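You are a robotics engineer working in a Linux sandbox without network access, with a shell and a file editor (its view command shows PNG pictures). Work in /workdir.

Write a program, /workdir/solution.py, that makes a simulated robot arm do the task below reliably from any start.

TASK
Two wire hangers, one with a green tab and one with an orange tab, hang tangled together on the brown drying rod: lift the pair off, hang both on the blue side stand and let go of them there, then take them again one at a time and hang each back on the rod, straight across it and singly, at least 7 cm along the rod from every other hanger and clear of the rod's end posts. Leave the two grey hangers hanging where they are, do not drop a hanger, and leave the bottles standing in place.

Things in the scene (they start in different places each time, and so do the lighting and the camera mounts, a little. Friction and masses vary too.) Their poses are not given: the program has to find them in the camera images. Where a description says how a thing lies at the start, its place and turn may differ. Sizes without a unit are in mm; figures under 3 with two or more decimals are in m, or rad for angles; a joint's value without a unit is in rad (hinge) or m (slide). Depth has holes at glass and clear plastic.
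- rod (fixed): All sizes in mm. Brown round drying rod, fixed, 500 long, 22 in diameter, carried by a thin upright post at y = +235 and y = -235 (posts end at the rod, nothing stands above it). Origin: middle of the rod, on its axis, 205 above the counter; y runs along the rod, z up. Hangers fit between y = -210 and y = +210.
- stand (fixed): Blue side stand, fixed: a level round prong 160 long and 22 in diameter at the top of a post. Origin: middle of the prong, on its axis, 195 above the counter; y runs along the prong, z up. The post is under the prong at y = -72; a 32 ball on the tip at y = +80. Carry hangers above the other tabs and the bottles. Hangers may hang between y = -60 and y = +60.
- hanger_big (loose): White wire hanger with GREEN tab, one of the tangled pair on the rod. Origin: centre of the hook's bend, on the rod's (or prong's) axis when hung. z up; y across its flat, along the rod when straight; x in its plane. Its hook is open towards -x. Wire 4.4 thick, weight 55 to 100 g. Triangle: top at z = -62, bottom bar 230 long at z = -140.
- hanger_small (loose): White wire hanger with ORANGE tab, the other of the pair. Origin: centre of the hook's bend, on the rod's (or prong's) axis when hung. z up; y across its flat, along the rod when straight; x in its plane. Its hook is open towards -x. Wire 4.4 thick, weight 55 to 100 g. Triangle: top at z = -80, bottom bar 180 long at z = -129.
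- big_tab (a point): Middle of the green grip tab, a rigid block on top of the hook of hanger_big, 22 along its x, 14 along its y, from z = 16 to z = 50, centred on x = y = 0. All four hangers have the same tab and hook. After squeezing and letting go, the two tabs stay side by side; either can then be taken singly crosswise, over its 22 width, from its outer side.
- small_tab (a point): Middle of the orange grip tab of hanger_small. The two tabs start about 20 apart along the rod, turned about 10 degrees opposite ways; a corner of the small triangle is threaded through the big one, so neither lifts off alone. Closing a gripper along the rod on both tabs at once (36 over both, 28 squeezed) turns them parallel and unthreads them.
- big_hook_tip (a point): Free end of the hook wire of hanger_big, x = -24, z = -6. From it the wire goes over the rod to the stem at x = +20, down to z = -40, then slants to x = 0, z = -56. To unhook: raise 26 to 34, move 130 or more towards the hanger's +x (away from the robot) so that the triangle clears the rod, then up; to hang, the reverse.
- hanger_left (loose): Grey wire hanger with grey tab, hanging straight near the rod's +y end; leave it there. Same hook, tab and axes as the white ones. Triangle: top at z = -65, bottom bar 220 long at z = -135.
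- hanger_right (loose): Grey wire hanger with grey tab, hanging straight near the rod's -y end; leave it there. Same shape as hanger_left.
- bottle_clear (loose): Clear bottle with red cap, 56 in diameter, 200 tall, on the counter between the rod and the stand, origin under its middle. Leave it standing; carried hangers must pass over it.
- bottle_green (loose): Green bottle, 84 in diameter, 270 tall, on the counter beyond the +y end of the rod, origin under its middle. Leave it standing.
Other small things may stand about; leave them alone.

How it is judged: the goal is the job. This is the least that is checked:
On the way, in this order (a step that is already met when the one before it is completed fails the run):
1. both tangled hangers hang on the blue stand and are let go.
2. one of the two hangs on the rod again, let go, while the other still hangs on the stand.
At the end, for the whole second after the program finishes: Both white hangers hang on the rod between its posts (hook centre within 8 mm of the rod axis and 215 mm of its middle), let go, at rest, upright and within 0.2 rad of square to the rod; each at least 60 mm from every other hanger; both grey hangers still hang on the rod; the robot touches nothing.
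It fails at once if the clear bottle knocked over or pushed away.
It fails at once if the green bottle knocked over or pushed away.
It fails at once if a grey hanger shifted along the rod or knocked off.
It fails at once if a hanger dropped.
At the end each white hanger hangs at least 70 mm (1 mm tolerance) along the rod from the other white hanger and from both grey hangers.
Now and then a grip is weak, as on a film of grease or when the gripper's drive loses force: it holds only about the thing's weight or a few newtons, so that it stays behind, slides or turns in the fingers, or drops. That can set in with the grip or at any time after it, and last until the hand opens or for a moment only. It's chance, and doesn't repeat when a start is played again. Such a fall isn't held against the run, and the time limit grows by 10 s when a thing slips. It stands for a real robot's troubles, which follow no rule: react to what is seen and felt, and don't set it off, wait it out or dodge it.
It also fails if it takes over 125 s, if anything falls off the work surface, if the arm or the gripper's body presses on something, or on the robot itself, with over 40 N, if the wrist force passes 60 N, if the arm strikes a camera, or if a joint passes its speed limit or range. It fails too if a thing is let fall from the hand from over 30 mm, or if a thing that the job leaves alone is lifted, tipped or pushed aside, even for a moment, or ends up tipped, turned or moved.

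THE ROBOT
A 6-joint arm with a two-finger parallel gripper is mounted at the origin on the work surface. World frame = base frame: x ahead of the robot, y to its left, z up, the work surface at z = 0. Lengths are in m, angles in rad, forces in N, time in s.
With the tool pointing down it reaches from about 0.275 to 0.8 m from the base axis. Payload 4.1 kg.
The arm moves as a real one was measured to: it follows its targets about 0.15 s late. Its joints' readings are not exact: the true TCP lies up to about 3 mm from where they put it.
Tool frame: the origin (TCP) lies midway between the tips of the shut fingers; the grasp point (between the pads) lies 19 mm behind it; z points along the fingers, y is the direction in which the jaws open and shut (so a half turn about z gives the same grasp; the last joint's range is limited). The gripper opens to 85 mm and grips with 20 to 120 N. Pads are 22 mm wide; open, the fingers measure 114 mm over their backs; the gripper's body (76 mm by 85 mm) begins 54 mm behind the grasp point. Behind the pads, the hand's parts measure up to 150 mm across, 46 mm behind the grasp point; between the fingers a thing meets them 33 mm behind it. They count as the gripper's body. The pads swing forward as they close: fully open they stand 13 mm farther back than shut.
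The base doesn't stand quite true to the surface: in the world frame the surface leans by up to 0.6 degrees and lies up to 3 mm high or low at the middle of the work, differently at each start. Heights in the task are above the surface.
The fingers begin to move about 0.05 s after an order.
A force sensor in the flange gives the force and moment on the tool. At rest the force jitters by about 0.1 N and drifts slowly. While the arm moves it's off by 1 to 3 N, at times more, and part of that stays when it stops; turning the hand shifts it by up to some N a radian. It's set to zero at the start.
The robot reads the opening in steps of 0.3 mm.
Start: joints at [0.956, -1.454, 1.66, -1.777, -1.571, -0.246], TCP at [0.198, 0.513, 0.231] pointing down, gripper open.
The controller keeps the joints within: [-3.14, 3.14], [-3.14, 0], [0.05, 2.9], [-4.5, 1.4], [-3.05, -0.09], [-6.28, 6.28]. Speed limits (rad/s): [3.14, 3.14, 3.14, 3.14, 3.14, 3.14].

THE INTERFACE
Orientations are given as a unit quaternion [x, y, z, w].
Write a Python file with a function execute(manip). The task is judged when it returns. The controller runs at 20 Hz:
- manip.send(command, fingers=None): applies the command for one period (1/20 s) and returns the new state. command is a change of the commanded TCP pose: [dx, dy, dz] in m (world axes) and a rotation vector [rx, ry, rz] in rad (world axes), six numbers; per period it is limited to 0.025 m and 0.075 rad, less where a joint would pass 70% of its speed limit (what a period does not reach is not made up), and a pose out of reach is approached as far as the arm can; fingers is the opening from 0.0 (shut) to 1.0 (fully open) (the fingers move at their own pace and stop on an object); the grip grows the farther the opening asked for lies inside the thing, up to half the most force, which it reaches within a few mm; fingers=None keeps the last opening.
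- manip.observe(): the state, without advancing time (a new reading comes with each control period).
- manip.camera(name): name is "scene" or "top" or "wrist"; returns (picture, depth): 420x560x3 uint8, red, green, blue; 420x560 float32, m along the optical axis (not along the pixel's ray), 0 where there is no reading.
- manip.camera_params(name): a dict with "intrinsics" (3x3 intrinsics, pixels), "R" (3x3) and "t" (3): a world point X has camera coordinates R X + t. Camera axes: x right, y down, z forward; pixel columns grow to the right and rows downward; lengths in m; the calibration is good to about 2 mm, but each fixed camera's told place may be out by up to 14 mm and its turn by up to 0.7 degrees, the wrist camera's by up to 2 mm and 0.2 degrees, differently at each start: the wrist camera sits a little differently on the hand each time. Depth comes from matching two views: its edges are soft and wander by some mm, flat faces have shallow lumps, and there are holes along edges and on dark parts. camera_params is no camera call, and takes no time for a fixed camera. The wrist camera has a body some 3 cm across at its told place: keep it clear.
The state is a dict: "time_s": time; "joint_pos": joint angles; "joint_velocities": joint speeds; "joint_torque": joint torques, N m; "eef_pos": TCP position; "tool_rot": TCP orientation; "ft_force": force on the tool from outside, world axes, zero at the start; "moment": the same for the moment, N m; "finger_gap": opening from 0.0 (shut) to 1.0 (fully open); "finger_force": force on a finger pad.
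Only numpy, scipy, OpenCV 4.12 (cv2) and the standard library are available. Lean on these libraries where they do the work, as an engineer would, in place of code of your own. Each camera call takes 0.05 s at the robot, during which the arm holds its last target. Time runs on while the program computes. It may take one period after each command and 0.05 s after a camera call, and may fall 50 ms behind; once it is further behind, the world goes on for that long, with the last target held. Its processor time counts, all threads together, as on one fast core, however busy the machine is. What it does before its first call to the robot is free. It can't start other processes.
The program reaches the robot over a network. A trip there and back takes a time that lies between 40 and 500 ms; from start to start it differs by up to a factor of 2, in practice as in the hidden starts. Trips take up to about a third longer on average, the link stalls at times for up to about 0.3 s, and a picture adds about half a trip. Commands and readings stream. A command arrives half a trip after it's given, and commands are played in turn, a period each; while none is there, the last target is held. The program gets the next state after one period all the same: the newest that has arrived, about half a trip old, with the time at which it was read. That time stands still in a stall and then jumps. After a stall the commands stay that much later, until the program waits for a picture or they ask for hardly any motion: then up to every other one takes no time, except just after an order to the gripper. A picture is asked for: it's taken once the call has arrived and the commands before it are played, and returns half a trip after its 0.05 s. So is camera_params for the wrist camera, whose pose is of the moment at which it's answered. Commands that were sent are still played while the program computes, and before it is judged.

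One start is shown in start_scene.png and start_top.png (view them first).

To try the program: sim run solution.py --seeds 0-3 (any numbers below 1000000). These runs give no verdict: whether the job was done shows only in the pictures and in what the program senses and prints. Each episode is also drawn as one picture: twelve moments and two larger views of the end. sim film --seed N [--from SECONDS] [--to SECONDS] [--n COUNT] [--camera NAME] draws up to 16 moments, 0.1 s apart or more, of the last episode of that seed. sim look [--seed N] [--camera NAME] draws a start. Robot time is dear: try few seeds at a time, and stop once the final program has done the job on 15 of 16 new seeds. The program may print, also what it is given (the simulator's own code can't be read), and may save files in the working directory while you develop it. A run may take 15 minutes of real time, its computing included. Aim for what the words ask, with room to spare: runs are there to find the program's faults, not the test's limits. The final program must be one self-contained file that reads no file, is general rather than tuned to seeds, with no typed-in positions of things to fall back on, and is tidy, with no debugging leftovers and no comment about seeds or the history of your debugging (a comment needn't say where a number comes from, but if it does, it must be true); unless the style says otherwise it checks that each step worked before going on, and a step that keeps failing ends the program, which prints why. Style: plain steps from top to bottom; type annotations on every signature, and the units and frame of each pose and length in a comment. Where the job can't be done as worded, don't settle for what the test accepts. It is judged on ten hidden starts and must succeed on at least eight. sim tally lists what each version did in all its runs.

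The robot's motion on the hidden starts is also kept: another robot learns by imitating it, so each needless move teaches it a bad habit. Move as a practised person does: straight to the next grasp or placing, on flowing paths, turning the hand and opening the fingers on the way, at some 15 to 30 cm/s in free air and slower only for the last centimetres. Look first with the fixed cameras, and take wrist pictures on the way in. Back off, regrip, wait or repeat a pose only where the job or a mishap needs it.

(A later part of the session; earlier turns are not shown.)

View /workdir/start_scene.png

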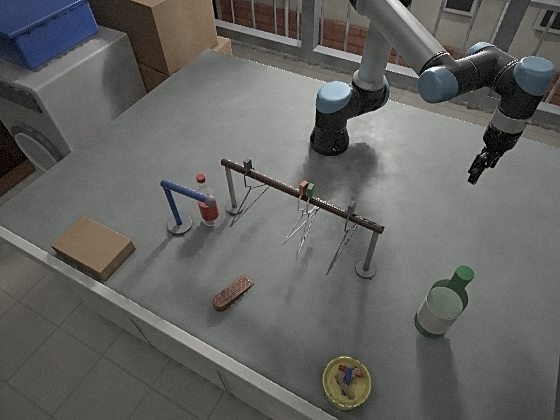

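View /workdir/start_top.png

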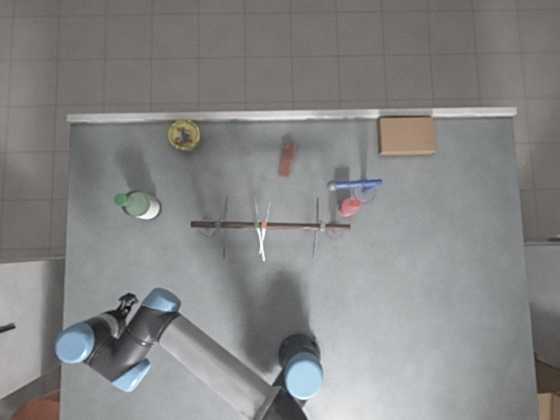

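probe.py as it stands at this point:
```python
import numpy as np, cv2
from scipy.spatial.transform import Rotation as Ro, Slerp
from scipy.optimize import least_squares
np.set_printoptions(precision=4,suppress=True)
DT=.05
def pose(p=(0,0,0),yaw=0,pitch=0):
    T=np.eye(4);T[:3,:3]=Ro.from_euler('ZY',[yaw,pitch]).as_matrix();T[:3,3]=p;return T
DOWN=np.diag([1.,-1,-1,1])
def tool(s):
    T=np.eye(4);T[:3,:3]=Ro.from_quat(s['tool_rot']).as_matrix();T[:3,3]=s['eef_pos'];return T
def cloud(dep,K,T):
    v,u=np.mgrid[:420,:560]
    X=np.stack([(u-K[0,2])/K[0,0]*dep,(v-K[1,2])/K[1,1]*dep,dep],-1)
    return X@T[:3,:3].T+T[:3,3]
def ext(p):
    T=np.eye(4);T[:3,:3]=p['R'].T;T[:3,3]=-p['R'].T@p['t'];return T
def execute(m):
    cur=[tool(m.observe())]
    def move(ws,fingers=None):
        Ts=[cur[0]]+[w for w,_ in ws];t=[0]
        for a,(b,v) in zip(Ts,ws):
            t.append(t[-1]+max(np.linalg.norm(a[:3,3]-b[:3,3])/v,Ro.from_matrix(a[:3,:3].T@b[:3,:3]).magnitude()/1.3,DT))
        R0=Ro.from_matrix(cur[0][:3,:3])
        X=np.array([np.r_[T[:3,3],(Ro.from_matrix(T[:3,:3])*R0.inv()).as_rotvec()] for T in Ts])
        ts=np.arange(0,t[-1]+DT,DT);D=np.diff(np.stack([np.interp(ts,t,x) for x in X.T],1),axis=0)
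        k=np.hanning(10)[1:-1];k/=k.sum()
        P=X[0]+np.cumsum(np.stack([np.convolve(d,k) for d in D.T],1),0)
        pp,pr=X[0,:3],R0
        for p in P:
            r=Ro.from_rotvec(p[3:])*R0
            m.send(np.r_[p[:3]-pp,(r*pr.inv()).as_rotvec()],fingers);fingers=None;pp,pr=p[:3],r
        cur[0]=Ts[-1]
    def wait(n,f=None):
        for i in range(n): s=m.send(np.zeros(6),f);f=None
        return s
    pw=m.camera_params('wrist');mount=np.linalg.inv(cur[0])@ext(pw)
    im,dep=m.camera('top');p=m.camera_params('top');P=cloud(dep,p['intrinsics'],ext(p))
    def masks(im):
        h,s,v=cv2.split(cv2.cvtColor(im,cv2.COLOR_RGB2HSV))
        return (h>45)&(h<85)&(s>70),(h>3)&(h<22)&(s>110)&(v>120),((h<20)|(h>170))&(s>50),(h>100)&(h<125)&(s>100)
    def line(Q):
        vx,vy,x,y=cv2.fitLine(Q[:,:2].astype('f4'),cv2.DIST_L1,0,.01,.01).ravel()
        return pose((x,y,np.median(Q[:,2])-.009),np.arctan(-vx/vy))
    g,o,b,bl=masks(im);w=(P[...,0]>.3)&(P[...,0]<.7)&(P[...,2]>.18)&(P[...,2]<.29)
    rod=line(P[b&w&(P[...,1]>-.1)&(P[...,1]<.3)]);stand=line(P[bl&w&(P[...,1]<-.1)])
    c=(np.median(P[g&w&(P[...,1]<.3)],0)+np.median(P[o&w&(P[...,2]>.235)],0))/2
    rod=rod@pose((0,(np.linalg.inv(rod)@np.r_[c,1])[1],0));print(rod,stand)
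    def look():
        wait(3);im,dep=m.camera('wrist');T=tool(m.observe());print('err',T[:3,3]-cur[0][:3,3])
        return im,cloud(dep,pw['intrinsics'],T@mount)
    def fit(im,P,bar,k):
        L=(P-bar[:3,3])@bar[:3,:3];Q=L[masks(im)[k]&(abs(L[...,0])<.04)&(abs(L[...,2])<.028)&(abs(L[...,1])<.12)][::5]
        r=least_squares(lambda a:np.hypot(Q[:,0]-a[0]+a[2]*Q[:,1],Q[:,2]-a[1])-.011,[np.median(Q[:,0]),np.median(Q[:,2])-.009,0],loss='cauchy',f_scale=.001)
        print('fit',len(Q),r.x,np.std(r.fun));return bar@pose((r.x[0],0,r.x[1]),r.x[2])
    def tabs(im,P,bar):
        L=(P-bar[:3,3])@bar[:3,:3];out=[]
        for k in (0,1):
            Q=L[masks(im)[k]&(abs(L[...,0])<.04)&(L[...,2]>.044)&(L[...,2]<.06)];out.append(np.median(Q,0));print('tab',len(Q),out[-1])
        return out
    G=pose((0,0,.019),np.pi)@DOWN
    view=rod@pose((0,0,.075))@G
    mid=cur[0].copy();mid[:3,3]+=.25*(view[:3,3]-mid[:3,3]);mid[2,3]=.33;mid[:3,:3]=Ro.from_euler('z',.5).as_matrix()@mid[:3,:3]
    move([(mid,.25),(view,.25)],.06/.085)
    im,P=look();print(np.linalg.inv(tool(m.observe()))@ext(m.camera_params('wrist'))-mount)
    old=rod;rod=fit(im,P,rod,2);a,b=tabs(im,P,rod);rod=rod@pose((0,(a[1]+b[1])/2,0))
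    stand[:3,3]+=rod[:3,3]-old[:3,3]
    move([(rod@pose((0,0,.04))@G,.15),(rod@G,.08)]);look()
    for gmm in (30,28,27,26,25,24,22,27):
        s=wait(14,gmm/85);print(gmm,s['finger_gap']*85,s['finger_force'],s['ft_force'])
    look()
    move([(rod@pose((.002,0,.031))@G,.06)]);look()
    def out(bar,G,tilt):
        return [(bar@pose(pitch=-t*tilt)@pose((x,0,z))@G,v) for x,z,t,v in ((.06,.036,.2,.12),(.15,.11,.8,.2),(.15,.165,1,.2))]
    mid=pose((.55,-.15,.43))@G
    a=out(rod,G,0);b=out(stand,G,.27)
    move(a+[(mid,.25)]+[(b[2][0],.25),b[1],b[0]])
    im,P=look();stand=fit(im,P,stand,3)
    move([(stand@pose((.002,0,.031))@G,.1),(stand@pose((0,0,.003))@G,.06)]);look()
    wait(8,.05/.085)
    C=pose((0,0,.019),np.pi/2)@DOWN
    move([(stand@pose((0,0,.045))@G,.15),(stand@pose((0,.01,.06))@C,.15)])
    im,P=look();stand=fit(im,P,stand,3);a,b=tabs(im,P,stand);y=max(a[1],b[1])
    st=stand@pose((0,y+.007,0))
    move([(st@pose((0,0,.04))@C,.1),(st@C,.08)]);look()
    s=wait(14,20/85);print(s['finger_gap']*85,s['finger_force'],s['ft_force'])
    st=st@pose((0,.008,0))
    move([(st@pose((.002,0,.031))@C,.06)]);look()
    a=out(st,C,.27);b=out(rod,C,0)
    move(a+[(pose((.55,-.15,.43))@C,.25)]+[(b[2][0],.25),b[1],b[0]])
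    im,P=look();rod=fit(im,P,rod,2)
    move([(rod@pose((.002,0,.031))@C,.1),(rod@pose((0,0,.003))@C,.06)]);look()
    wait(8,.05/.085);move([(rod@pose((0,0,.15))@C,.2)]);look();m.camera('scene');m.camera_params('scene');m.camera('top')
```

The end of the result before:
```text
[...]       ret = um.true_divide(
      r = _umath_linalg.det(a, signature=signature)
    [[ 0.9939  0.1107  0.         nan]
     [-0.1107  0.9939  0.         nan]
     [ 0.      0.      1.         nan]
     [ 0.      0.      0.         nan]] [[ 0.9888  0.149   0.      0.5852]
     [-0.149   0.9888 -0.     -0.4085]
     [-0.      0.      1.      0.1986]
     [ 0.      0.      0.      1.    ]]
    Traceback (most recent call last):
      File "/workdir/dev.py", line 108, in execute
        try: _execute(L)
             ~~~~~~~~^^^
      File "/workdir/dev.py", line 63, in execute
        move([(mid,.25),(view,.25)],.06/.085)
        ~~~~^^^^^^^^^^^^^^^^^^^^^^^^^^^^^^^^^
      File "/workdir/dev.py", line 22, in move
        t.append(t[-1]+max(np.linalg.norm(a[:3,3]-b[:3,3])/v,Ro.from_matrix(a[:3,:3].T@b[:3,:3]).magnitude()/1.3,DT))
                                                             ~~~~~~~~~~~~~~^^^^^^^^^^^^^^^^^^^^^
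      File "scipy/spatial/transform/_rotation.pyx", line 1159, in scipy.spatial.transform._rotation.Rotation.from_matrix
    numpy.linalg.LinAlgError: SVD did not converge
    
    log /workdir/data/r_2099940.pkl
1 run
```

```bash
cd /workdir; cat > a2.py <<'E'
import pickle,cv2,numpy as np
np.set_printoptions(linewidth=200)
d=pickle.load(open('data/r_2099940.pkl','rb'))
im=d['pics'][0][1];h=cv2.cvtColor(im,cv2.COLOR_RGB2HSV)
for k in range(3):print(h[204:213,241:263,k])
print(h[183,358],h[179,400])
fs=[l.split()[-1] for l in open('l.txt')]
for f in fs:
    h=cv2.cvtColor(cv2.imread(f),cv2.COLOR_BGR2HSV)[165:250,190:320]
    g=(h[...,0]>45)&(h[...,0]<90)&(h[...,1]>60)
    v,u=np.nonzero(g);v,u=int(np.median(v)),int(np.median(u));w=h[v-6:v+7,max(u-12,0):u+13].reshape(-1,3)
    w=w[w[:,0]<25];o=w[np.argsort(w[:,1].astype(int)*w[:,2])[-10:]]
    b=h[(h[...,0]<25)&(h[...,1]>50)]
    print(g.sum(),np.median(h[g],0),np.median(o,0),len(b),np.median(b,0))
E
python3 a2.py
```

```text
[[  8  20  54  66  67  67  66  65  60  43  19  11  10   8   9   8   8   8   4 165 120 113]
 [ 10  19  41  55  63  65  65  63  56  37  17  12  10   9   9   9   8   8   7   5 170 135]
 [ 11  16  33  51  60  63  64  60  53  33  17  12  10   9   9   9   9   8   8   5   5   6]
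 [ 10  14  30  48  59  62  63  59  48  30  16  12  10  10   9  10   9   9   8   8   8   6]
 [ 10  14  27  47  58  62  62  58  46  26  15  12  10  10   9  10   9   9   8   9   9   8]
 [ 11  15  26  48  58  63  62  57  44  24  15  11  10   9   9   9   9   9   8   7   8   6]
 [ 10  15  30  51  63  65  63  56  43  22  14  11  10   9   9   8   9   8   8   8   8   6]
 [165   0  60  66  67  68  67  60  44  22  13  10  10   9   8   8   8   7   7   6   6   7]
 [105 100  90  83  80  79  75  70  48  19  10   9   8   7   6   7   6   5   5   5   5   5]]
[[ 10   7  12  23  37  46  49  48  33  23  29  41  54  60  59  47  33  19   9   3   3   6]
 [ 44  41  41  47  48  53  58  53  49  46  61  71  76  80  78  68  50  29  16   8   5   3]
 [ 59  60  61  57  51  56  60  54  58  86 119  94  94  94  90  84  72  51  33  20  12  10]
 [ 51  51  51  49  53  55  59  55  63  87 109  96 100 103  98  91  92  99  72  58  51  38]
 [ 62  53  46  50  47  51  55  54  61  83  96  94  99 101  97  94  98 124 107  91  77  68]
 [ 49  43  41  50  41  45  46  41  46  66  80  83  94  96  92  88  98  99  76  62  60  55]
 [ 18  20  17  28  35  35  33  27  29  50  73  74  82  84  80  78  87  78  58  51  50  45]
 [  4   2   4  11  20  24  23  18  19  31  56  67  66  65  62  61  64  59  47  42  38  39]
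 [  7   5   5   7  11  15  16  10   8  13  24  33  37  38  34  31  27  26  23  25  25  27]]
[[105 105 110 113 118 122 126 118 116 131 141 155 162 167 164 173 183 201 210 197 173 168]
 [ 52  50  50  65 100 126 128 125 104  94 108 141 168 176 177 175 182 200 210 192 163 165]
 [ 61  47  42  63 100 128 132 127 105  65  75 139 171 188 186 177 155 144 149 140 123 124]
 [ 75  65  55  78 102 130 133 130 105  70  98 156 183 191 189 177 136  88  81  70  60  68]
 [ 62  63  61  72 103 131 129 127 109  86 122 169 191 195 191 171 127  74  62  56  56  56]
 [ 57  59  50  61  99 126 139 137 121 100 140 178 187 189 183 165 115  88  87  87  85  88]
 [ 84  75  61  64  88 124 148 158 141 112 130 169 181 180 176 150 109  92 101 100 103 107]
 [128 122 117 116 116 126 144 157 149 122 119 133 159 165 164 143 108  95  97  98 107 112]
 [152 150 147 149 144 132 131 153 160 157 161 164 173 176 179 173 149 128 120 111 110 114]]
[179 121 188] [111  97 157]
6 [ 66.   61.5 120.5] [  9.5  99.  155. ] 457 [ 6. 67. 78.]
3 [ 65.  62. 162.] [ 10.  94. 200.] 294 [ 7. 62. 71.]
3 [52. 65. 53.] [  9.   94.  175.5] 431 [ 7. 71. 65.]
numpy/_core/fromnumeric.py:3860: RuntimeWarning: Mean of empty slice.
  return _methods._mean(a, axis=axis, dtype=dtype,
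numpy/_core/_methods.py:144: RuntimeWarning: invalid value encountered in scalar divide
  ret = ret.dtype.type(ret / rcount)
Traceback (most recent call last):
  File "/workdir/a2.py", line 11, in <module>
    v,u=np.nonzero(g);v,u=int(np.median(v)),int(np.median(u));w=h[v-6:v+7,max(u-12,0):u+13].reshape(-1,3)
                          ~~~^^^^^^^^^^^^^^
ValueError: cannot convert float NaN to integer
```

```bash
cd /workdir; python3 - <<'E'
s=open('probe.py').read()
s=s.replace("(h>45)&(h<85)&(s>70),(h>3)&(h<22)&(s>110)&(v>120),((h<20)|(h>170))&(s>50),(h>100)&(h<125)&(s>100)","(h>45)&(h<85)&(s>40),(h>3)&(h<22)&(s>70)&(v>80),((h<20)|(h>170))&(s>40),(h>100)&(h<125)&(s>70)")
s=s.replace("c=(np.median(P[g&w&(P[...,1]<.3)],0)+np.median(P[o&w&(P[...,2]>.235)],0))/2","c=np.mean(P[(g|o)&w&(P[...,1]<.3)&(P[...,2]>.245)],0)")
open('probe.py','w').write(s)
E
cat probe.py harness.py > dev.py; sim run dev.py --seeds 0-0
```

```text
seed 0: ran (41.03 s, 0.05 s of it while the program computed)
  peaks (forces smoothed over 0.04 s; joint_speed as a share of its limit): {'wrist_N': 9.15, 'joint_speed': 0.45}
  printed:
    [[ 0.9933  0.1156  0.      0.5084]
     [-0.1156  0.9933  0.      0.1402]
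     [ 0.      0.      1.      0.2138]
     [ 0.      0.      0.      1.    ]] [[ 0.9924  0.1232  0.      0.5867]
     [-0.1232  0.9924 -0.     -0.3895]
     [-0.      0.      1.      0.1964]
     [ 0.      0.      0.      1.    ]]
    err [-0.0001  0.0001 -0.    ]
    [[ 0.0007  0.     -0.0001 -0.0001]
     [-0.      0.0006  0.0002 -0.0001]
     [-0.     -0.0001 -0.     -0.    ]
     [ 0.      0.      0.      0.    ]]
    fit 2933 [-0.0063 -0.0049 -0.0027] 0.002892937206627754
    tab 1308 [-0.0021  0.0063  0.0498]
    tab 1390 [-0.0019 -0.0137  0.0498]
    err [-0.      0.      0.0001]
    30 29.939110070257613 0.031863542972132564 [-9.2219 -8.3329 -0.2729]
    28 28.028103044496486 0.006100590981077403 [-9.4045 -7.7298 -0.1072]
    27 27.391100702576114 23.80453795194626 [-9.2991 -7.7244  0.4441]
    26 27.07259953161593 51.02180242538452 [-9.6671 -7.8498  1.1973]
    25 27.07259953161593 59.422064423561096 [-9.7533 -7.8604  1.6069]
    24 27.07259953161593 59.42110598087311 [-9.7715 -7.8833  1.7037]
    22 27.07259953161593 59.422173500061035 [-9.5319 -7.8453  1.9453]
    27 27.07259953161593 43.772642612457275 [-9.777  -8.0196  1.1443]
    err [0.     0.     0.0001]
    err [-0.0001  0.     -0.0002]
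    err [-0.      0.     -0.0002]
    fit 3254 [ 0.0025  0.004  -0.0149] 0.0016911944172857821
    err [-0.      0.0001 -0.0002]
    err [-0. -0.  0.]
    fit 1365 [ 0.0005  0.0005 -0.0133] 0.0012950824753251511
    tab 1678 [0.001  0.0081 0.0497]
    tab 1345 [ 0.0014 -0.0069  0.0498]
    err [-0.  0. -0.]
    21.021077283372367 47.254201769828796 [-5.2764 -1.0826  5.8437]
    err [-0.     -0.     -0.0002]
    err [ 0.0001 -0.      0.    ]
    fit 3307 [-0.0014 -0.0005 -0.0117] 0.0012652628917776188
    err [-0.      0.     -0.0001]
    err [ 0.      0.     -0.0001]
    log /workdir/data/r_2104167.pkl
seed 0 drawn, picture: /workdir/pics/film_3_0.png
1 run
```

View /workdir/pics/film_3_0.png

```bash
cd /workdir; cat > show.py <<'E'
import pickle,cv2,numpy as np,sys
d=pickle.load(open(sys.argv[1],'rb'))
ims=[];ds=[]
for n,im,dep,s,k in d['pics']:
    if n!='wrist' and len(sys.argv)<3: continue
    a=im[...,::-1].copy();cv2.putText(a,'%.1f'%s['time_s'],(5,30),0,1,(0,0,255),2);ims.append(a)
    z=cv2.applyColorMap(np.clip((dep-.08)/.25*255,0,255).astype('u1'),cv2.COLORMAP_JET);z[dep==0]=0;ds.append(z)
for L,f in ((ims,'m.png'),(ds,'d.png')):
    L+=[L[0]*0]*(-len(L)%4)
    cv2.imwrite(f,np.vstack([np.hstack(L[i:i+4]) for i in range(0,len(L),4)]))
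E
python3 show.py data/r_2104167.pkl
```

View /workdir/m.png

View /workdir/d.png

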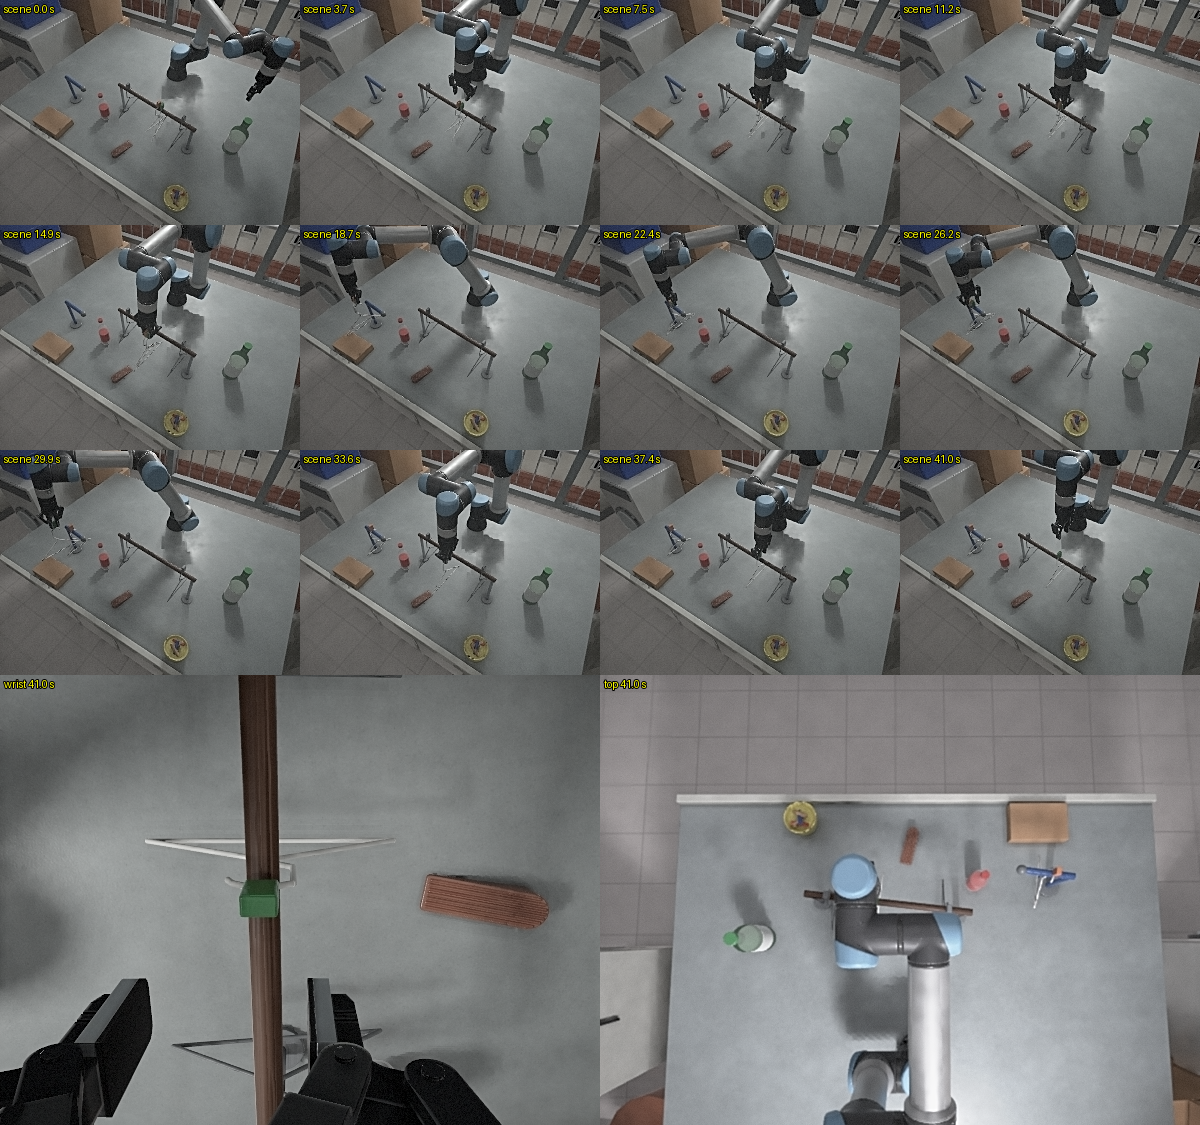

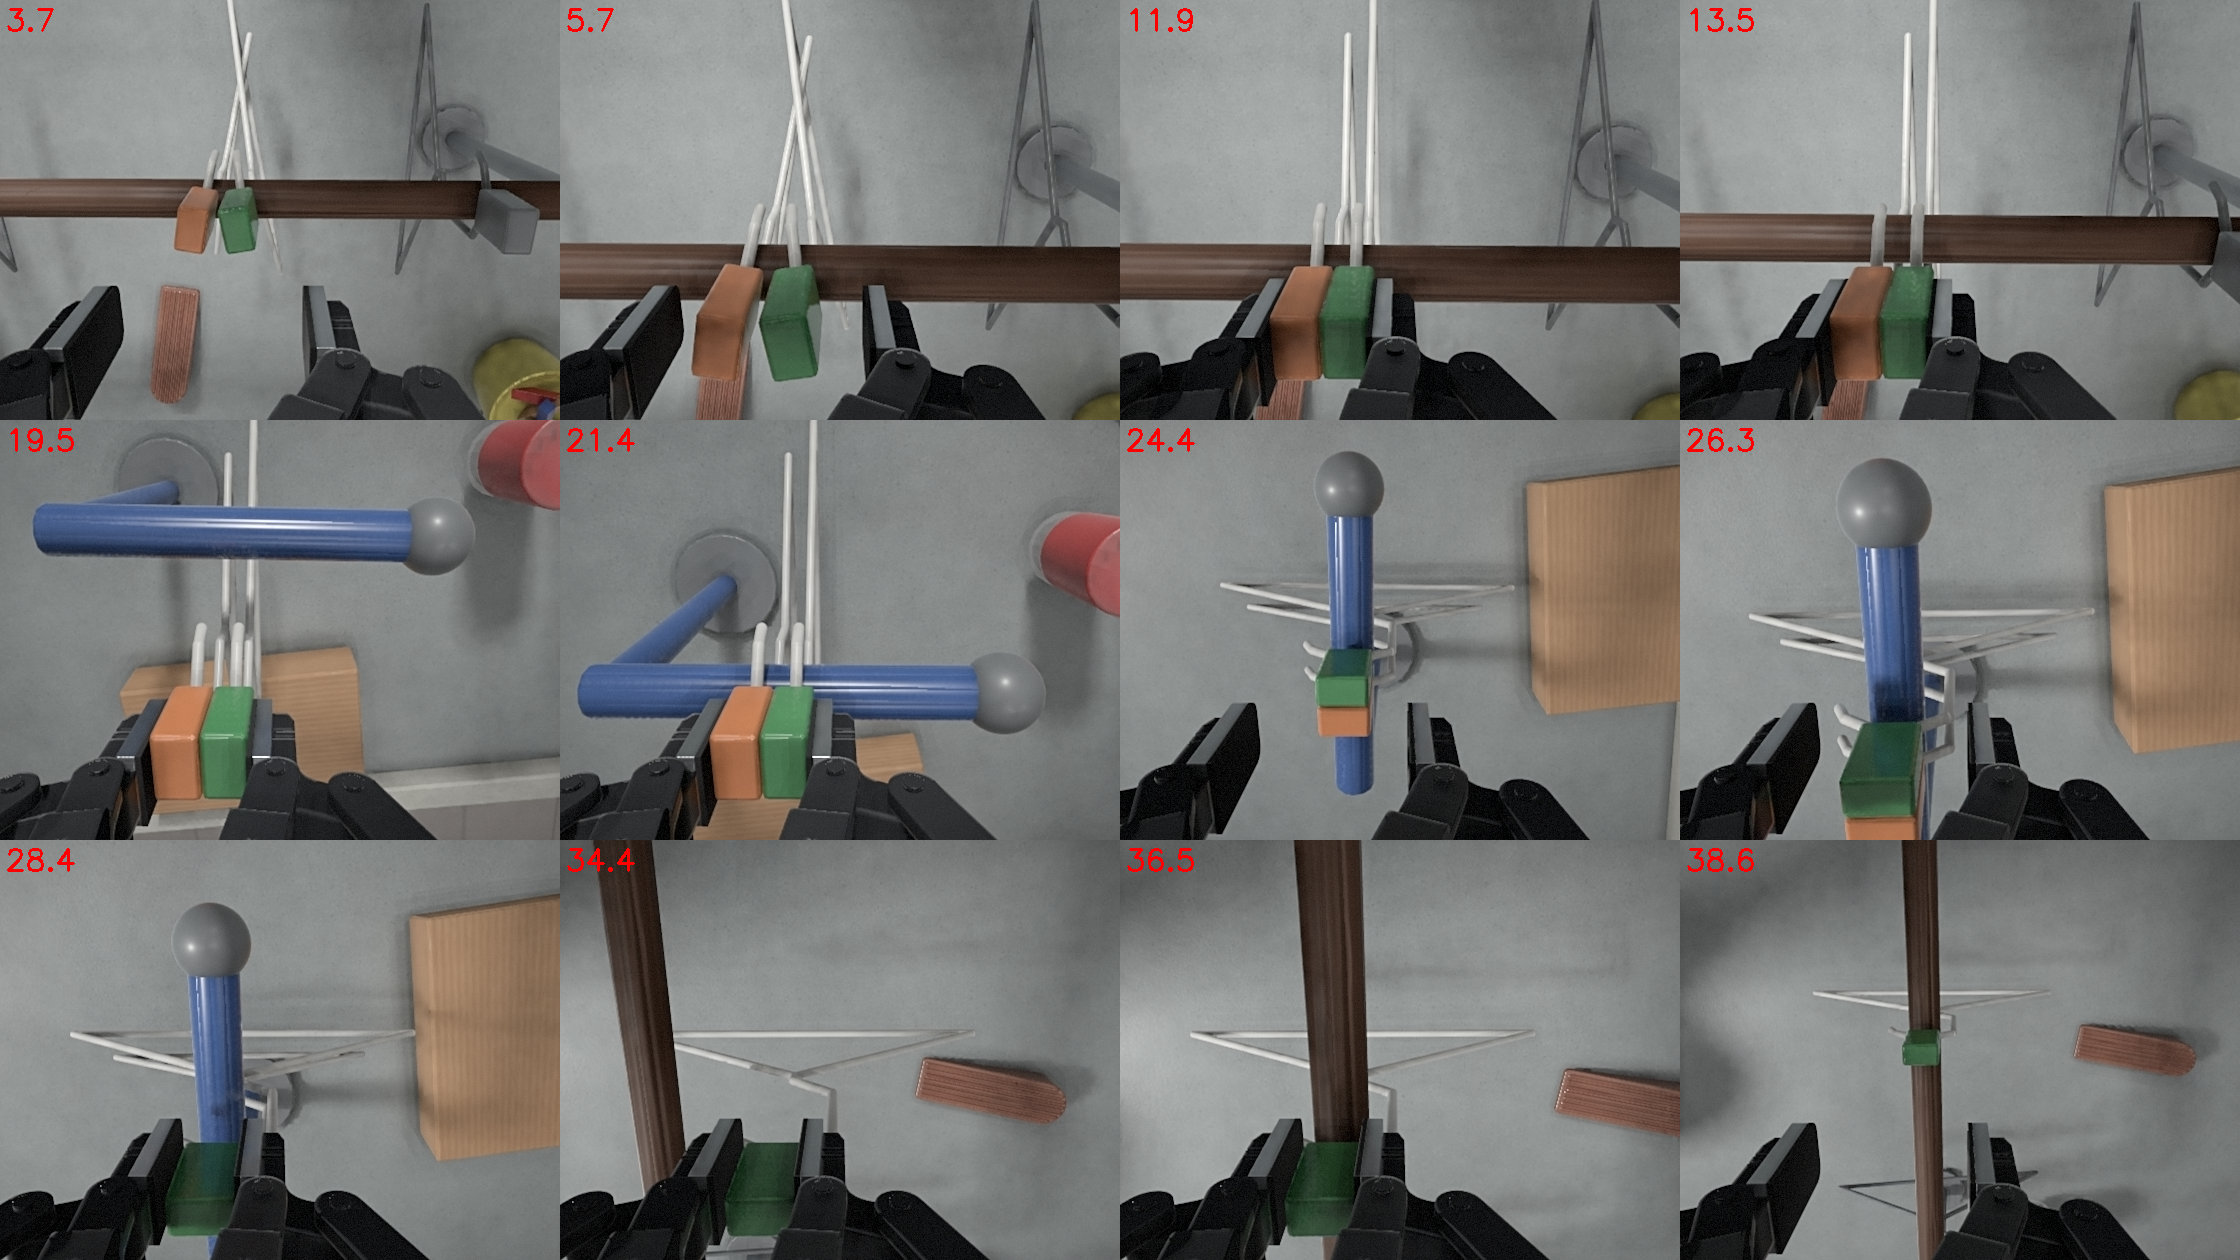

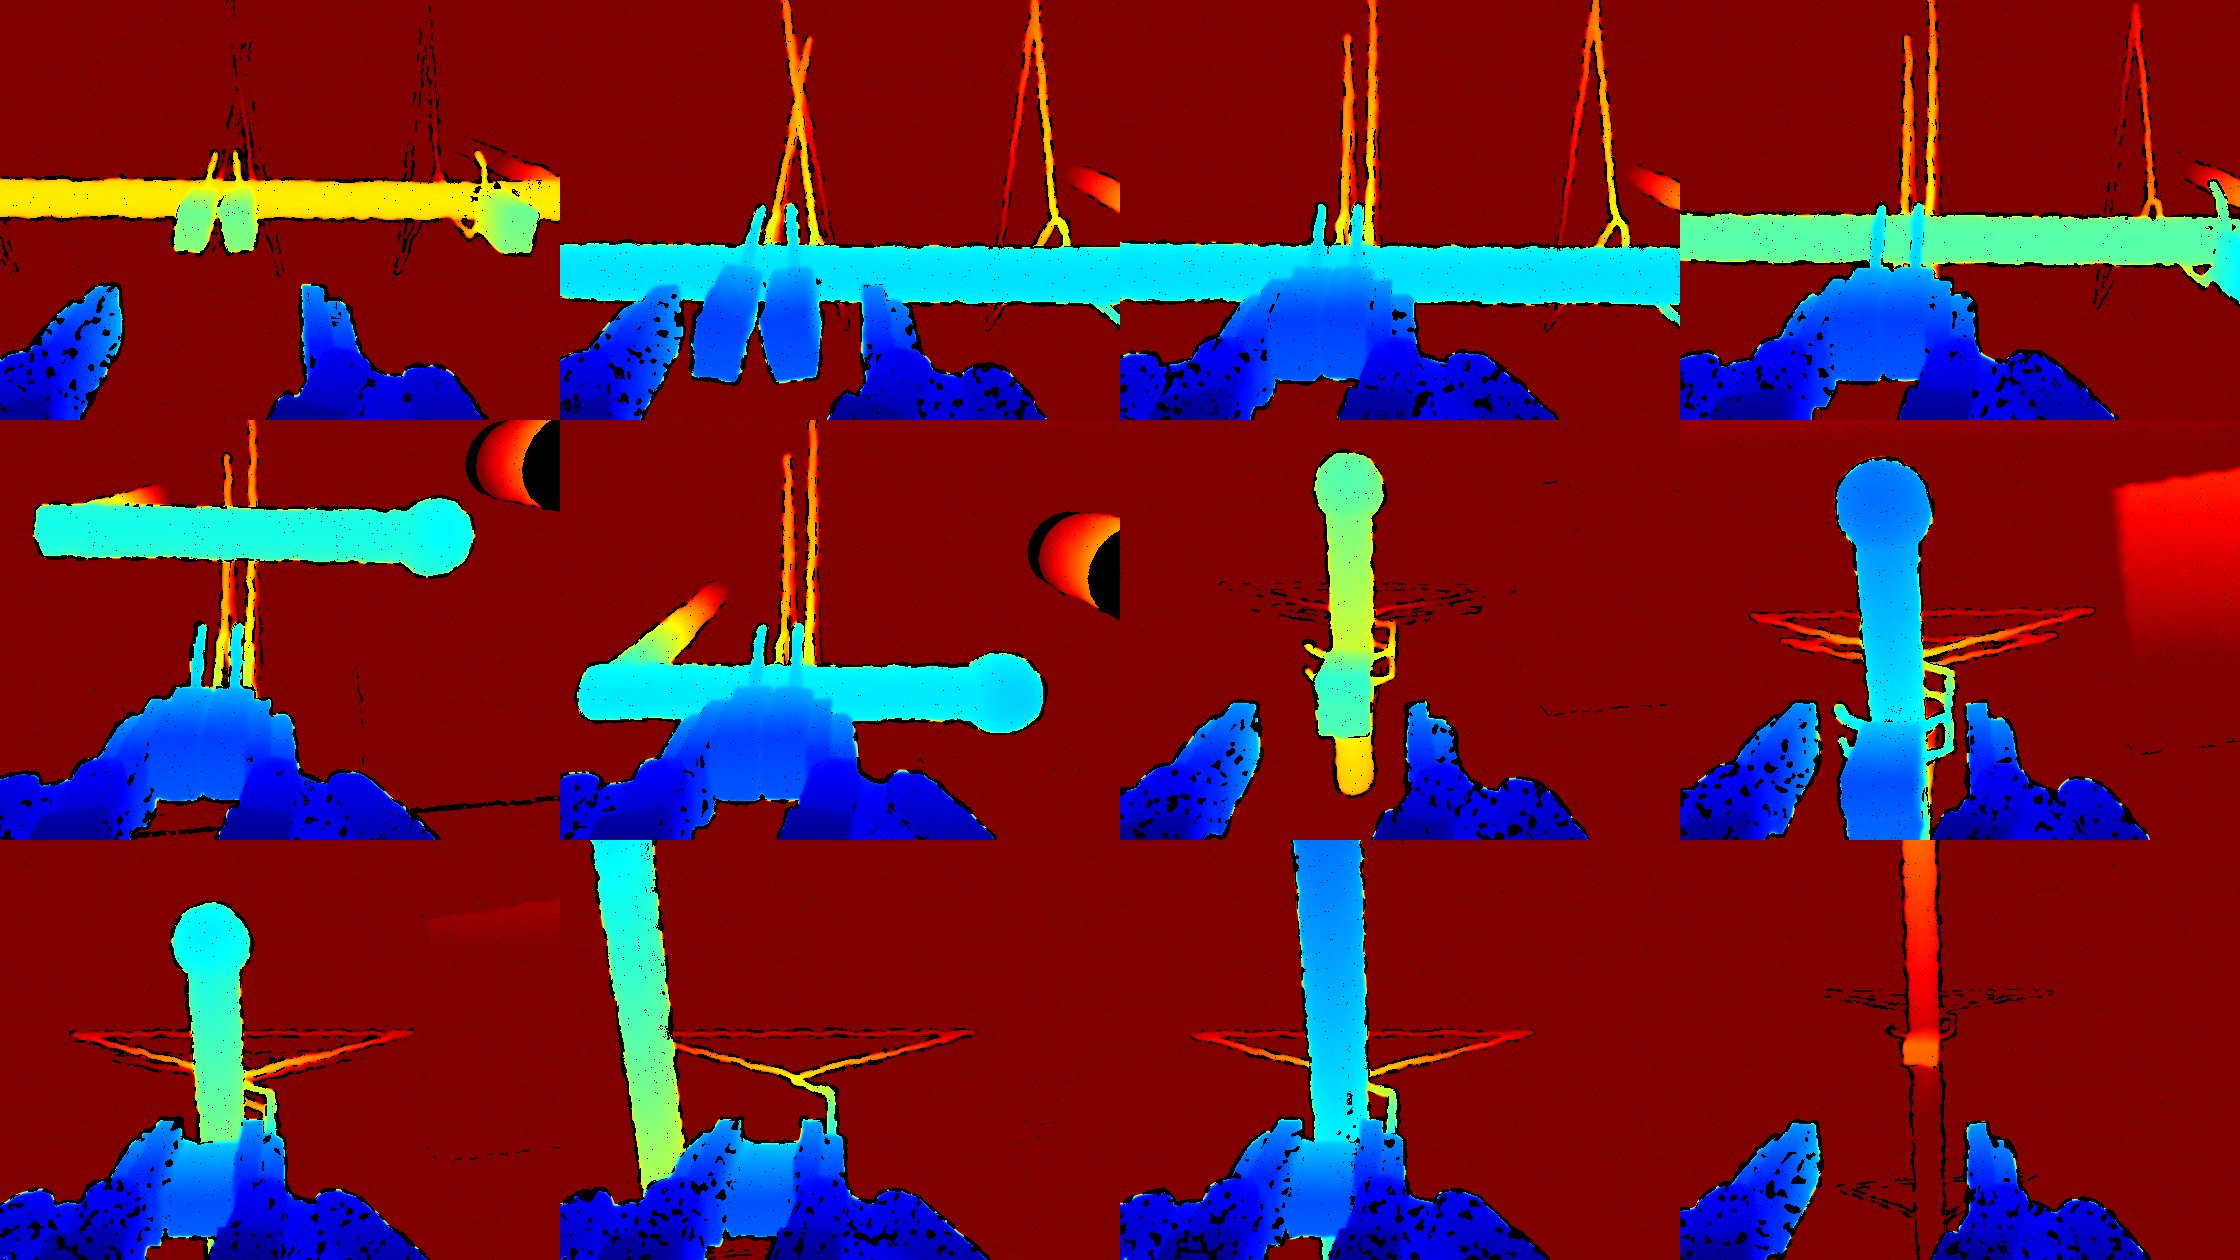

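```bash
cd /workdir; sim film --seed 0 --from 28 --to 33 --n 12 --camera top; cat > tr.py <<'E'
import pickle,numpy as np,sys
np.set_printoptions(precision=2,suppress=True,linewidth=200)
d=pickle.load(open(sys.argv[1],'rb'))
for i,(c,f,s) in enumerate(d['states']):
    if float(sys.argv[2])<=s['time_s']<=float(sys.argv[3]) and (i%int(sys.argv[4])==0 or f is not None):
        print(i,'%.2f'%s['time_s'],(c[:3]*1000).round(1),f and round(f*85,1),(s['eef_pos']*1000).round(1),'%.1f %.1f'%(s['finger_gap']*85,s['finger_force']),s['ft_force'],s['moment'],'%.2f'%s['joint_pos'][2])
E
python3 tr.py data/r_2104167.pkl 21 37 3
```

```text
picture: /workdir/pics/part_0_0.png
354 21.48 [0. 0. 0.] 50.0 [ 582.4 -392.6  217.3] 27.1 43.5 [-9.4  -7.53 -1.05] [-0.24  0.31 -0.06] 1.20
357 21.57 [0. 0. 0.] None [ 582.4 -392.6  217.3] 27.1 43.5 [-9.28 -7.49 -1.09] [-0.25  0.32 -0.05] 1.20
360 21.77 [0. 0. 0.] None [ 582.4 -392.6  217.2] 27.7 14.4 [-9.34 -7.24 -0.96] [-0.22  0.34 -0.06] 1.20
363 21.92 [0.  0.  0.9] None [ 582.5 -392.7  217.4] 48.7 0.0 [-9.45 -7.6   0.84] [-0.26  0.32 -0.06] 1.20
366 22.07 [0.  0.  5.4] None [ 582.5 -392.7  217.4] 50.0 0.0 [-9.46 -7.6   0.46] [-0.26  0.32 -0.06] 1.20
369 22.15 [0.  0.1 6.2] None [ 582.5 -392.7  217.4] 50.0 0.0 [-9.61 -7.45  0.48] [-0.25  0.32 -0.05] 1.20
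372 22.39 [0.  0.3 2.1] None [ 582.5 -392.7  221.1] 50.0 0.0 [-9.47 -7.38 -0.14] [-0.25  0.31 -0.05] 1.19
375 22.53 [0.1 0.4 0.6] None [ 582.5 -392.7  223.9] 50.0 0.0 [-9.18 -7.69 -0.48] [-0.25  0.31 -0.06] 1.19
378 22.66 [0.1 0.4 0.6] None [ 582.4 -392.6  229.9] 50.0 0.0 [-9.72 -7.96 -0.89] [-0.26  0.31 -0.05] 1.17
381 22.79 [0.1 0.4 0.6] None [ 582.6 -392.6  244.6] 50.0 0.0 [-9.1  -7.43 -0.38] [-0.24  0.31 -0.04] 1.14
384 22.99 [0.1 0.4 0.6] None [ 582.7 -391.8  259. ] 50.0 0.0 [-10.2   -6.47  -0.2 ] [-0.24  0.32 -0.03] 1.11
387 23.13 [0.1 0.4 0.6] None [ 582.8 -390.7  262.3] 50.0 0.0 [-8.64 -4.88 -0.19] [-0.16  0.28 -0.03] 1.10
390 23.27 [0.1 0.4 0.6] None [ 582.9 -389.6  264.1] 50.0 0.0 [-9.13 -4.4  -0.52] [-0.12  0.29 -0.03] 1.10
393 23.40 [0.  0.3 0.5] None [ 583.1 -388.5  265.8] 50.0 0.0 [-7.75 -2.99 -0.15] [-0.1   0.26 -0.01] 1.09
396 23.55 [0.  0.1 0.2] None [ 583.2 -387.2  267.7] 50.0 0.0 [-6.31 -1.71 -0.34] [-0.06  0.23 -0.  ] 1.09
399 23.73 [0. 0. 0.] None [ 583.5 -385.7  270. ] 50.0 0.0 [-5.42 -1.05 -0.21] [-0.03  0.18 -0.  ] 1.09
402 24.48 [ 0.   0.  -0.1] None [ 583.9 -382.8  274.4] 50.0 0.0 [-1.81 -0.12 -0.43] [0.   0.06 0.01] 1.08
405 24.63 [ 0.2  0.6 -2.4] None [ 583.9 -382.8  274.4] 50.0 0.0 [-1.97 -0.01 -0.25] [0.   0.06 0.01] 1.08
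408 24.78 [ 0.2  0.9 -4.5] None [ 583.9 -382.8  274.4] 50.0 0.0 [-2.14 -0.02 -0.1 ] [0.01 0.07 0.01] 1.08
411 24.89 [ 0.   0.2 -4.1] None [ 583.9 -382.7  274. ] 50.0 0.0 [-2.09  0.1  -0.06] [0.   0.07 0.01] 1.08
414 25.07 [ 0.  0. -4.] None [ 584.4 -381.2  267.5] 50.0 0.0 [-1.58  0.37  0.24] [ 0.02  0.06 -0.  ] 1.10
417 25.23 [ 0.   0.  -3.5] None [ 585.  -378.9  255.2] 50.0 0.0 [-1.43 -0.43  0.27] [0.02 0.07 0.01] 1.14
420 25.32 [ 0.   0.  -1.2] None [ 585.2 -378.2  247. ] 50.0 0.0 [-2.38  0.61  0.38] [0.04 0.07 0.01] 1.16
423 25.52 [ 0.  0. -0.] None [ 585.3 -377.9  230.9] 50.0 0.0 [-1.66  0.13 -0.1 ] [ 0.03  0.07 -0.  ] 1.19
426 25.67 [0. 0. 0.] None [ 585.3 -377.8  221.1] 50.0 0.0 [-2.13  0.31  0.12] [0.02 0.06 0.01] 1.21
427 26.33 [0. 0. 0.] 20.0 [ 585.3 -377.8  214.9] 50.0 0.0 [-1.77  0.25  0.54] [0.02 0.07 0.01] 1.23
429 26.43 [0. 0. 0.] None [ 585.3 -377.9  214.9] 50.0 0.0 [-1.82  0.32  0.46] [0.01 0.06 0.01] 1.23
432 26.58 [0. 0. 0.] None [ 585.3 -377.8  214.9] 50.0 0.0 [-2.04  0.33  0.49] [ 0.02  0.06 -0.  ] 1.23
435 26.73 [0. 0. 0.] None [ 585.3 -377.8  214.9] 29.3 0.0 [-1.83  0.24  0.43] [0.01 0.06 0.  ] 1.23
438 26.88 [0. 0. 0.] None [ 585.  -378.2  215.5] 21.0 47.3 [-5.61 -1.15  5.98] [-0.37  1.11 -0.01] 1.23
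441 26.92 [0.  0.  0.1] None [ 585.1 -378.3  215.6] 21.0 47.3 [-5.28 -1.08  5.84] [-0.37  1.06 -0.02] 1.23
444 27.18 [0.1 0.4 1.4] None [ 585.1 -378.3  215.6] 21.0 47.3 [-5.19 -0.87  5.83] [-0.31  1.05 -0.01] 1.23
447 27.33 [0.3 0.7 2.8] None [ 585.1 -378.2  215.6] 21.0 47.3 [-5.28 -0.76  5.79] [-0.3   1.05 -0.01] 1.23
450 27.49 [0.3 0.7 2.9] None [ 585.  -378.1  215.7] 21.0 47.1 [-4.87 -0.56  3.09] [-0.28  0.97 -0.01] 1.23
453 27.61 [0.2 0.6 2.4] None [ 585.4 -377.4  216.9] 21.0 46.9 [-1.99  0.37 -1.16] [0.01 0.06 0.  ] 1.22
456 27.77 [0.1 0.2 0.7] None [ 586.1 -375.6  223.7] 21.0 46.9 [-2.18  0.22 -1.28] [0.02 0.06 0.01] 1.21
459 27.91 [0. 0. 0.] None [ 586.9 -373.9  231. ] 21.0 46.9 [-1.3  -0.25 -1.21] [0.03 0.06 0.01] 1.20
462 28.42 [ 0.2 -0.   0. ] None [ 588.4 -370.3  245.7] 21.0 46.9 [-1.94  0.39 -0.91] [ 0.03  0.05 -0.  ] 1.16
465 28.69 [ 2.9 -0.4  0.4] None [ 588.4 -370.2  245.8] 21.0 46.9 [-1.68  0.18 -1.2 ] [0.02 0.04 0.  ] 1.16
468 28.84 [ 5.7 -0.9  0.9] None [ 588.4 -370.2  245.8] 21.0 46.9 [-1.48  0.47 -1.25] [ 0.02  0.05 -0.  ] 1.16
471 28.97 [ 5.9 -0.9  1. ] None [ 588.7 -370.2  245.9] 21.0 46.9 [-1.61  0.37 -0.99] [0.02 0.08 0.02] 1.16
474 29.13 [ 5.6 -0.9  4.3] None [ 594.  -371.1  246.8] 21.0 46.9 [-1.96  0.33 -0.82] [0.04 0.14 0.  ] 1.15
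477 29.25 [ 5.2 -0.8  8.1] None [ 603.9 -372.6  248.2] 21.0 46.9 [-2.62  0.14 -1.13] [ 0.02  0.13 -0.  ] 1.12
480 29.42 [ 5.2 -0.8  8.5] None [ 622.2 -375.5  251.2] 21.0 46.9 [-2.09 -0.03 -0.29] [0.03 0.13 0.01] 1.07
483 29.59 [ 5.  -0.8  8.5] None [ 642.  -378.5  260.7] 21.0 46.9 [-2.73  0.71 -2.25] [0.04 0.17 0.  ] 1.00
486 29.73 [ 0.8 -0.1  8.9] None [ 656.5 -380.7  277.8] 21.0 46.9 [-2.35  0.79 -2.1 ] [0.06 0.24 0.  ] 0.93
489 29.89 [-3.4  0.7  9.2] None [ 674.1 -383.5  304.8] 21.0 46.9 [-1.63  0.77 -2.34] [ 0.08  0.33 -0.  ] 0.84
492 30.00 [-4.6  4.8  6.1] None [ 685.1 -385.2  323.2] 21.0 47.0 [-1.62  0.5  -2.59] [0.07 0.34 0.01] 0.77
495 30.13 [-5.9 10.2  2.1] None [ 694.8 -386.7  346.1] 21.0 47.0 [-1.57  0.41 -0.77] [ 0.07  0.32 -0.  ] 0.69
498 30.34 [-6.  10.8  1.6] None [ 691.  -385.5  383.2] 21.0 46.9 [-0.93  0.16 -2.05] [ 0.05  0.46 -0.01] 0.64
501 30.48 [-6.  10.8  1.6] None [ 682.4 -379.9  402.4] 21.0 46.9 [-2.5   0.69 -0.37] [0.15 0.56 0.02] 0.64
504 30.63 [-6.  10.8  1.6] None [ 673.7 -369.4  411.3] 21.0 46.9 [-2.24 -1.48 -2.  ] [-0.07  0.48 -0.04] 0.66
507 30.77 [-6.  10.8  1.6] None [ 659.3 -345.1  418.4] 21.0 46.9 [-2.04  0.74 -1.25] [0.03 0.46 0.  ] 0.72
510 30.94 [-6.  10.8  1.6] None [ 639.7 -310.   424.6] 21.0 46.9 [-2.22 -1.    0.36] [0.05 0.43 0.01] 0.79
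513 31.09 [-3.2 11.   0.5] None [ 621.7 -277.6  429.6] 21.0 46.9 [-2.03 -0.33 -0.88] [0.05 0.36 0.  ] 0.85
516 31.24 [ 3.  11.4 -1.9] None [ 603.6 -245.2  434.5] 21.0 46.9 [-1.67  1.08 -1.44] [0.05 0.28 0.  ] 0.89
519 31.33 [ 4.3 11.5 -2.4] None [ 592.5 -225.3  437.5] 21.0 46.9 [-2.7  -0.19 -0.07] [0.02 0.25 0.01] 0.92
522 31.53 [ 4.3 11.5 -2.4] None [ 569.1 -182.   443.8] 21.0 46.8 [-2.57  0.23  0.31] [0.02 0.23 0.01] 0.96
525 31.67 [ 4.3 11.5 -2.4] None [ 560.2 -152.7  445.6] 21.0 46.9 [-2.82  0.23 -0.58] [ 0.01  0.25 -0.  ] 0.98
528 31.80 [ 4.3 11.5 -2.4] None [ 563.  -122.8  442.6] 21.0 46.9 [-2.9  -0.18 -0.78] [0.   0.17 0.01] 0.99
531 31.82 [ 4.3 11.5 -2.4] None [ 563.9 -119.   442. ] 21.0 46.9 [-2.26  0.45 -0.51] [ 0.02  0.16 -0.  ] 0.99
534 32.13 [ 4.2 11.3 -2.5] None [589.1 -46.6 427.4] 21.0 46.9 [-3.26  0.45 -0.19] [0.02 0.1  0.  ] 1.00
537 32.27 [ 2.6  7.  -5.4] None [601.2 -14.1 420.6] 21.0 46.9 [-2.83 -0.36 -1.91] [0.03 0.09 0.01] 0.99
540 32.43 [ 0.2  0.8 -9.3] None [614.8  22.3 413. ] 21.0 46.9 [-3.1  -1.04 -0.49] [0.01 0.09 0.01] 0.96
543 32.59 [-2.3  0.3 -6.9] None [628.4  58.7 405.5] 21.0 46.9 [-2.79 -0.79 -0.24] [0.02 0.08 0.01] 0.93
546 32.73 [-4.5  0.5 -4. ] None [639.3  88.  398.2] 21.0 46.9 [-1.09  0.74  0.54] [0.12 0.05 0.  ] 0.90
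549 32.88 [-4.6  0.5 -3.8] None [647.6 110.7 383. ] 21.0 46.9 [-1.43  0.36 -0.65] [0.17 0.03 0.01] 0.91
552 33.04 [-4.6  0.5 -3.8] None [649.3 118.5 356.1] 21.0 46.9 [-1.5   0.6  -1.38] [0.06 0.   0.  ] 0.99
555 33.16 [-4.6  0.5 -3.8] None [645.  119.9 339.4] 21.0 46.9 [-0.39  0.82 -1.09] [0.03 0.   0.  ] 1.06
558 33.30 [-4.6  0.5 -3.8] None [634.5 121.4 325.4] 21.0 46.9 [-1.02  0.79 -0.54] [ 0.03  0.03 -0.01] 1.14
561 33.48 [-3.6  0.4 -3. ] None [618.9 123.3 311.6] 21.0 46.9 [-2.01  0.96 -0.53] [0.04 0.07 0.01] 1.23
564 33.61 [-0.9  0.1 -0.7] None [606.7 124.8 301.4] 21.0 46.9 [-0.99  0.56 -0.39] [ 0.02  0.04 -0.  ] 1.30
567 33.73 [0. 0. 0.] None [595.2 126.1 291.8] 21.0 46.9 [-2.22  0.54 -0.83] [ 0.03  0.08 -0.  ] 1.36
570 34.39 [-0.1  0.  -0. ] None [561.3 130.1 263.9] 21.0 46.9 [-1.66  0.1  -0.78] [ 0.01  0.06 -0.  ] 1.52
573 34.60 [-2.5  0.3 -0.2] None [561.2 130.2 263.7] 21.0 46.9 [-1.59  0.11 -0.6 ] [0.02 0.05 0.01] 1.52
576 34.75 [-4.8  0.6 -0.5] None [561.2 130.2 263.7] 21.0 46.9 [-1.42  0.15 -0.58] [0.02 0.06 0.01] 1.52
579 34.90 [-4.9  0.6 -0.5] None [560.3 130.3 263.6] 21.0 46.9 [-1.66  0.24 -0.69] [0.01 0.01 0.01] 1.52
582 35.05 [-4.8  0.6 -0.5] None [554. 131. 263.] 21.0 46.9 [-1.11  0.04 -1.16] [ 0.02 -0.    0.01] 1.54
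585 35.18 [-2.5  0.3 -1.8] None [543.1 132.3 262. ] 21.0 46.9 [-1.97  0.32 -0.25] [0.03 0.06 0.  ] 1.57
588 35.34 [-0.3  0.  -2.9] None [527.9 134.1 260.7] 21.0 46.9 [-1.23  0.28  0.05] [0.02 0.04 0.01] 1.61
591 35.49 [-0.2  0.  -2.9] None [513.9 135.8 258.9] 21.0 46.9 [-2.1  -0.3  -0.51] [0.02 0.11 0.  ] 1.65
594 35.62 [-0.1  0.  -1.7] None [505.6 136.8 255.2] 21.0 46.9 [-1.75  0.38 -0.17] [0.04 0.11 0.  ] 1.68
597 35.78 [-0.   0.  -0.2] None [502.  137.2 247.2] 21.0 46.9 [-1.73  0.28 -0.75] [0.01 0.09 0.01] 1.70
600 35.92 [0. 0. 0.] None [500.9 137.3 239.1] 21.0 46.9 [-2.18  0.26 -0.33] [0.02 0.08 0.01] 1.72
602 36.54 [0. 0. 0.] 50.0 [500.2 137.4 230.2] 21.0 46.9 [-2.01  0.62 -0.92] [0.02 0.07 0.  ] 1.74
603 36.58 [0. 0. 0.] None [500.2 137.4 230.2] 21.0 46.9 [-1.78  0.45 -0.6 ] [0.04 0.06 0.  ] 1.74
606 36.73 [0. 0. 0.] None [500.2 137.4 230.2] 21.0 46.9 [-1.83  0.47 -0.79] [0.04 0.06 0.  ] 1.74
609 36.87 [0. 0. 0.] None [500.2 137.4 230.3] 29.3 0.0 [-1.92  0.47  0.19] [0.03 0.06 0.  ] 1.74
```

View /workdir/pics/part_0_0.png

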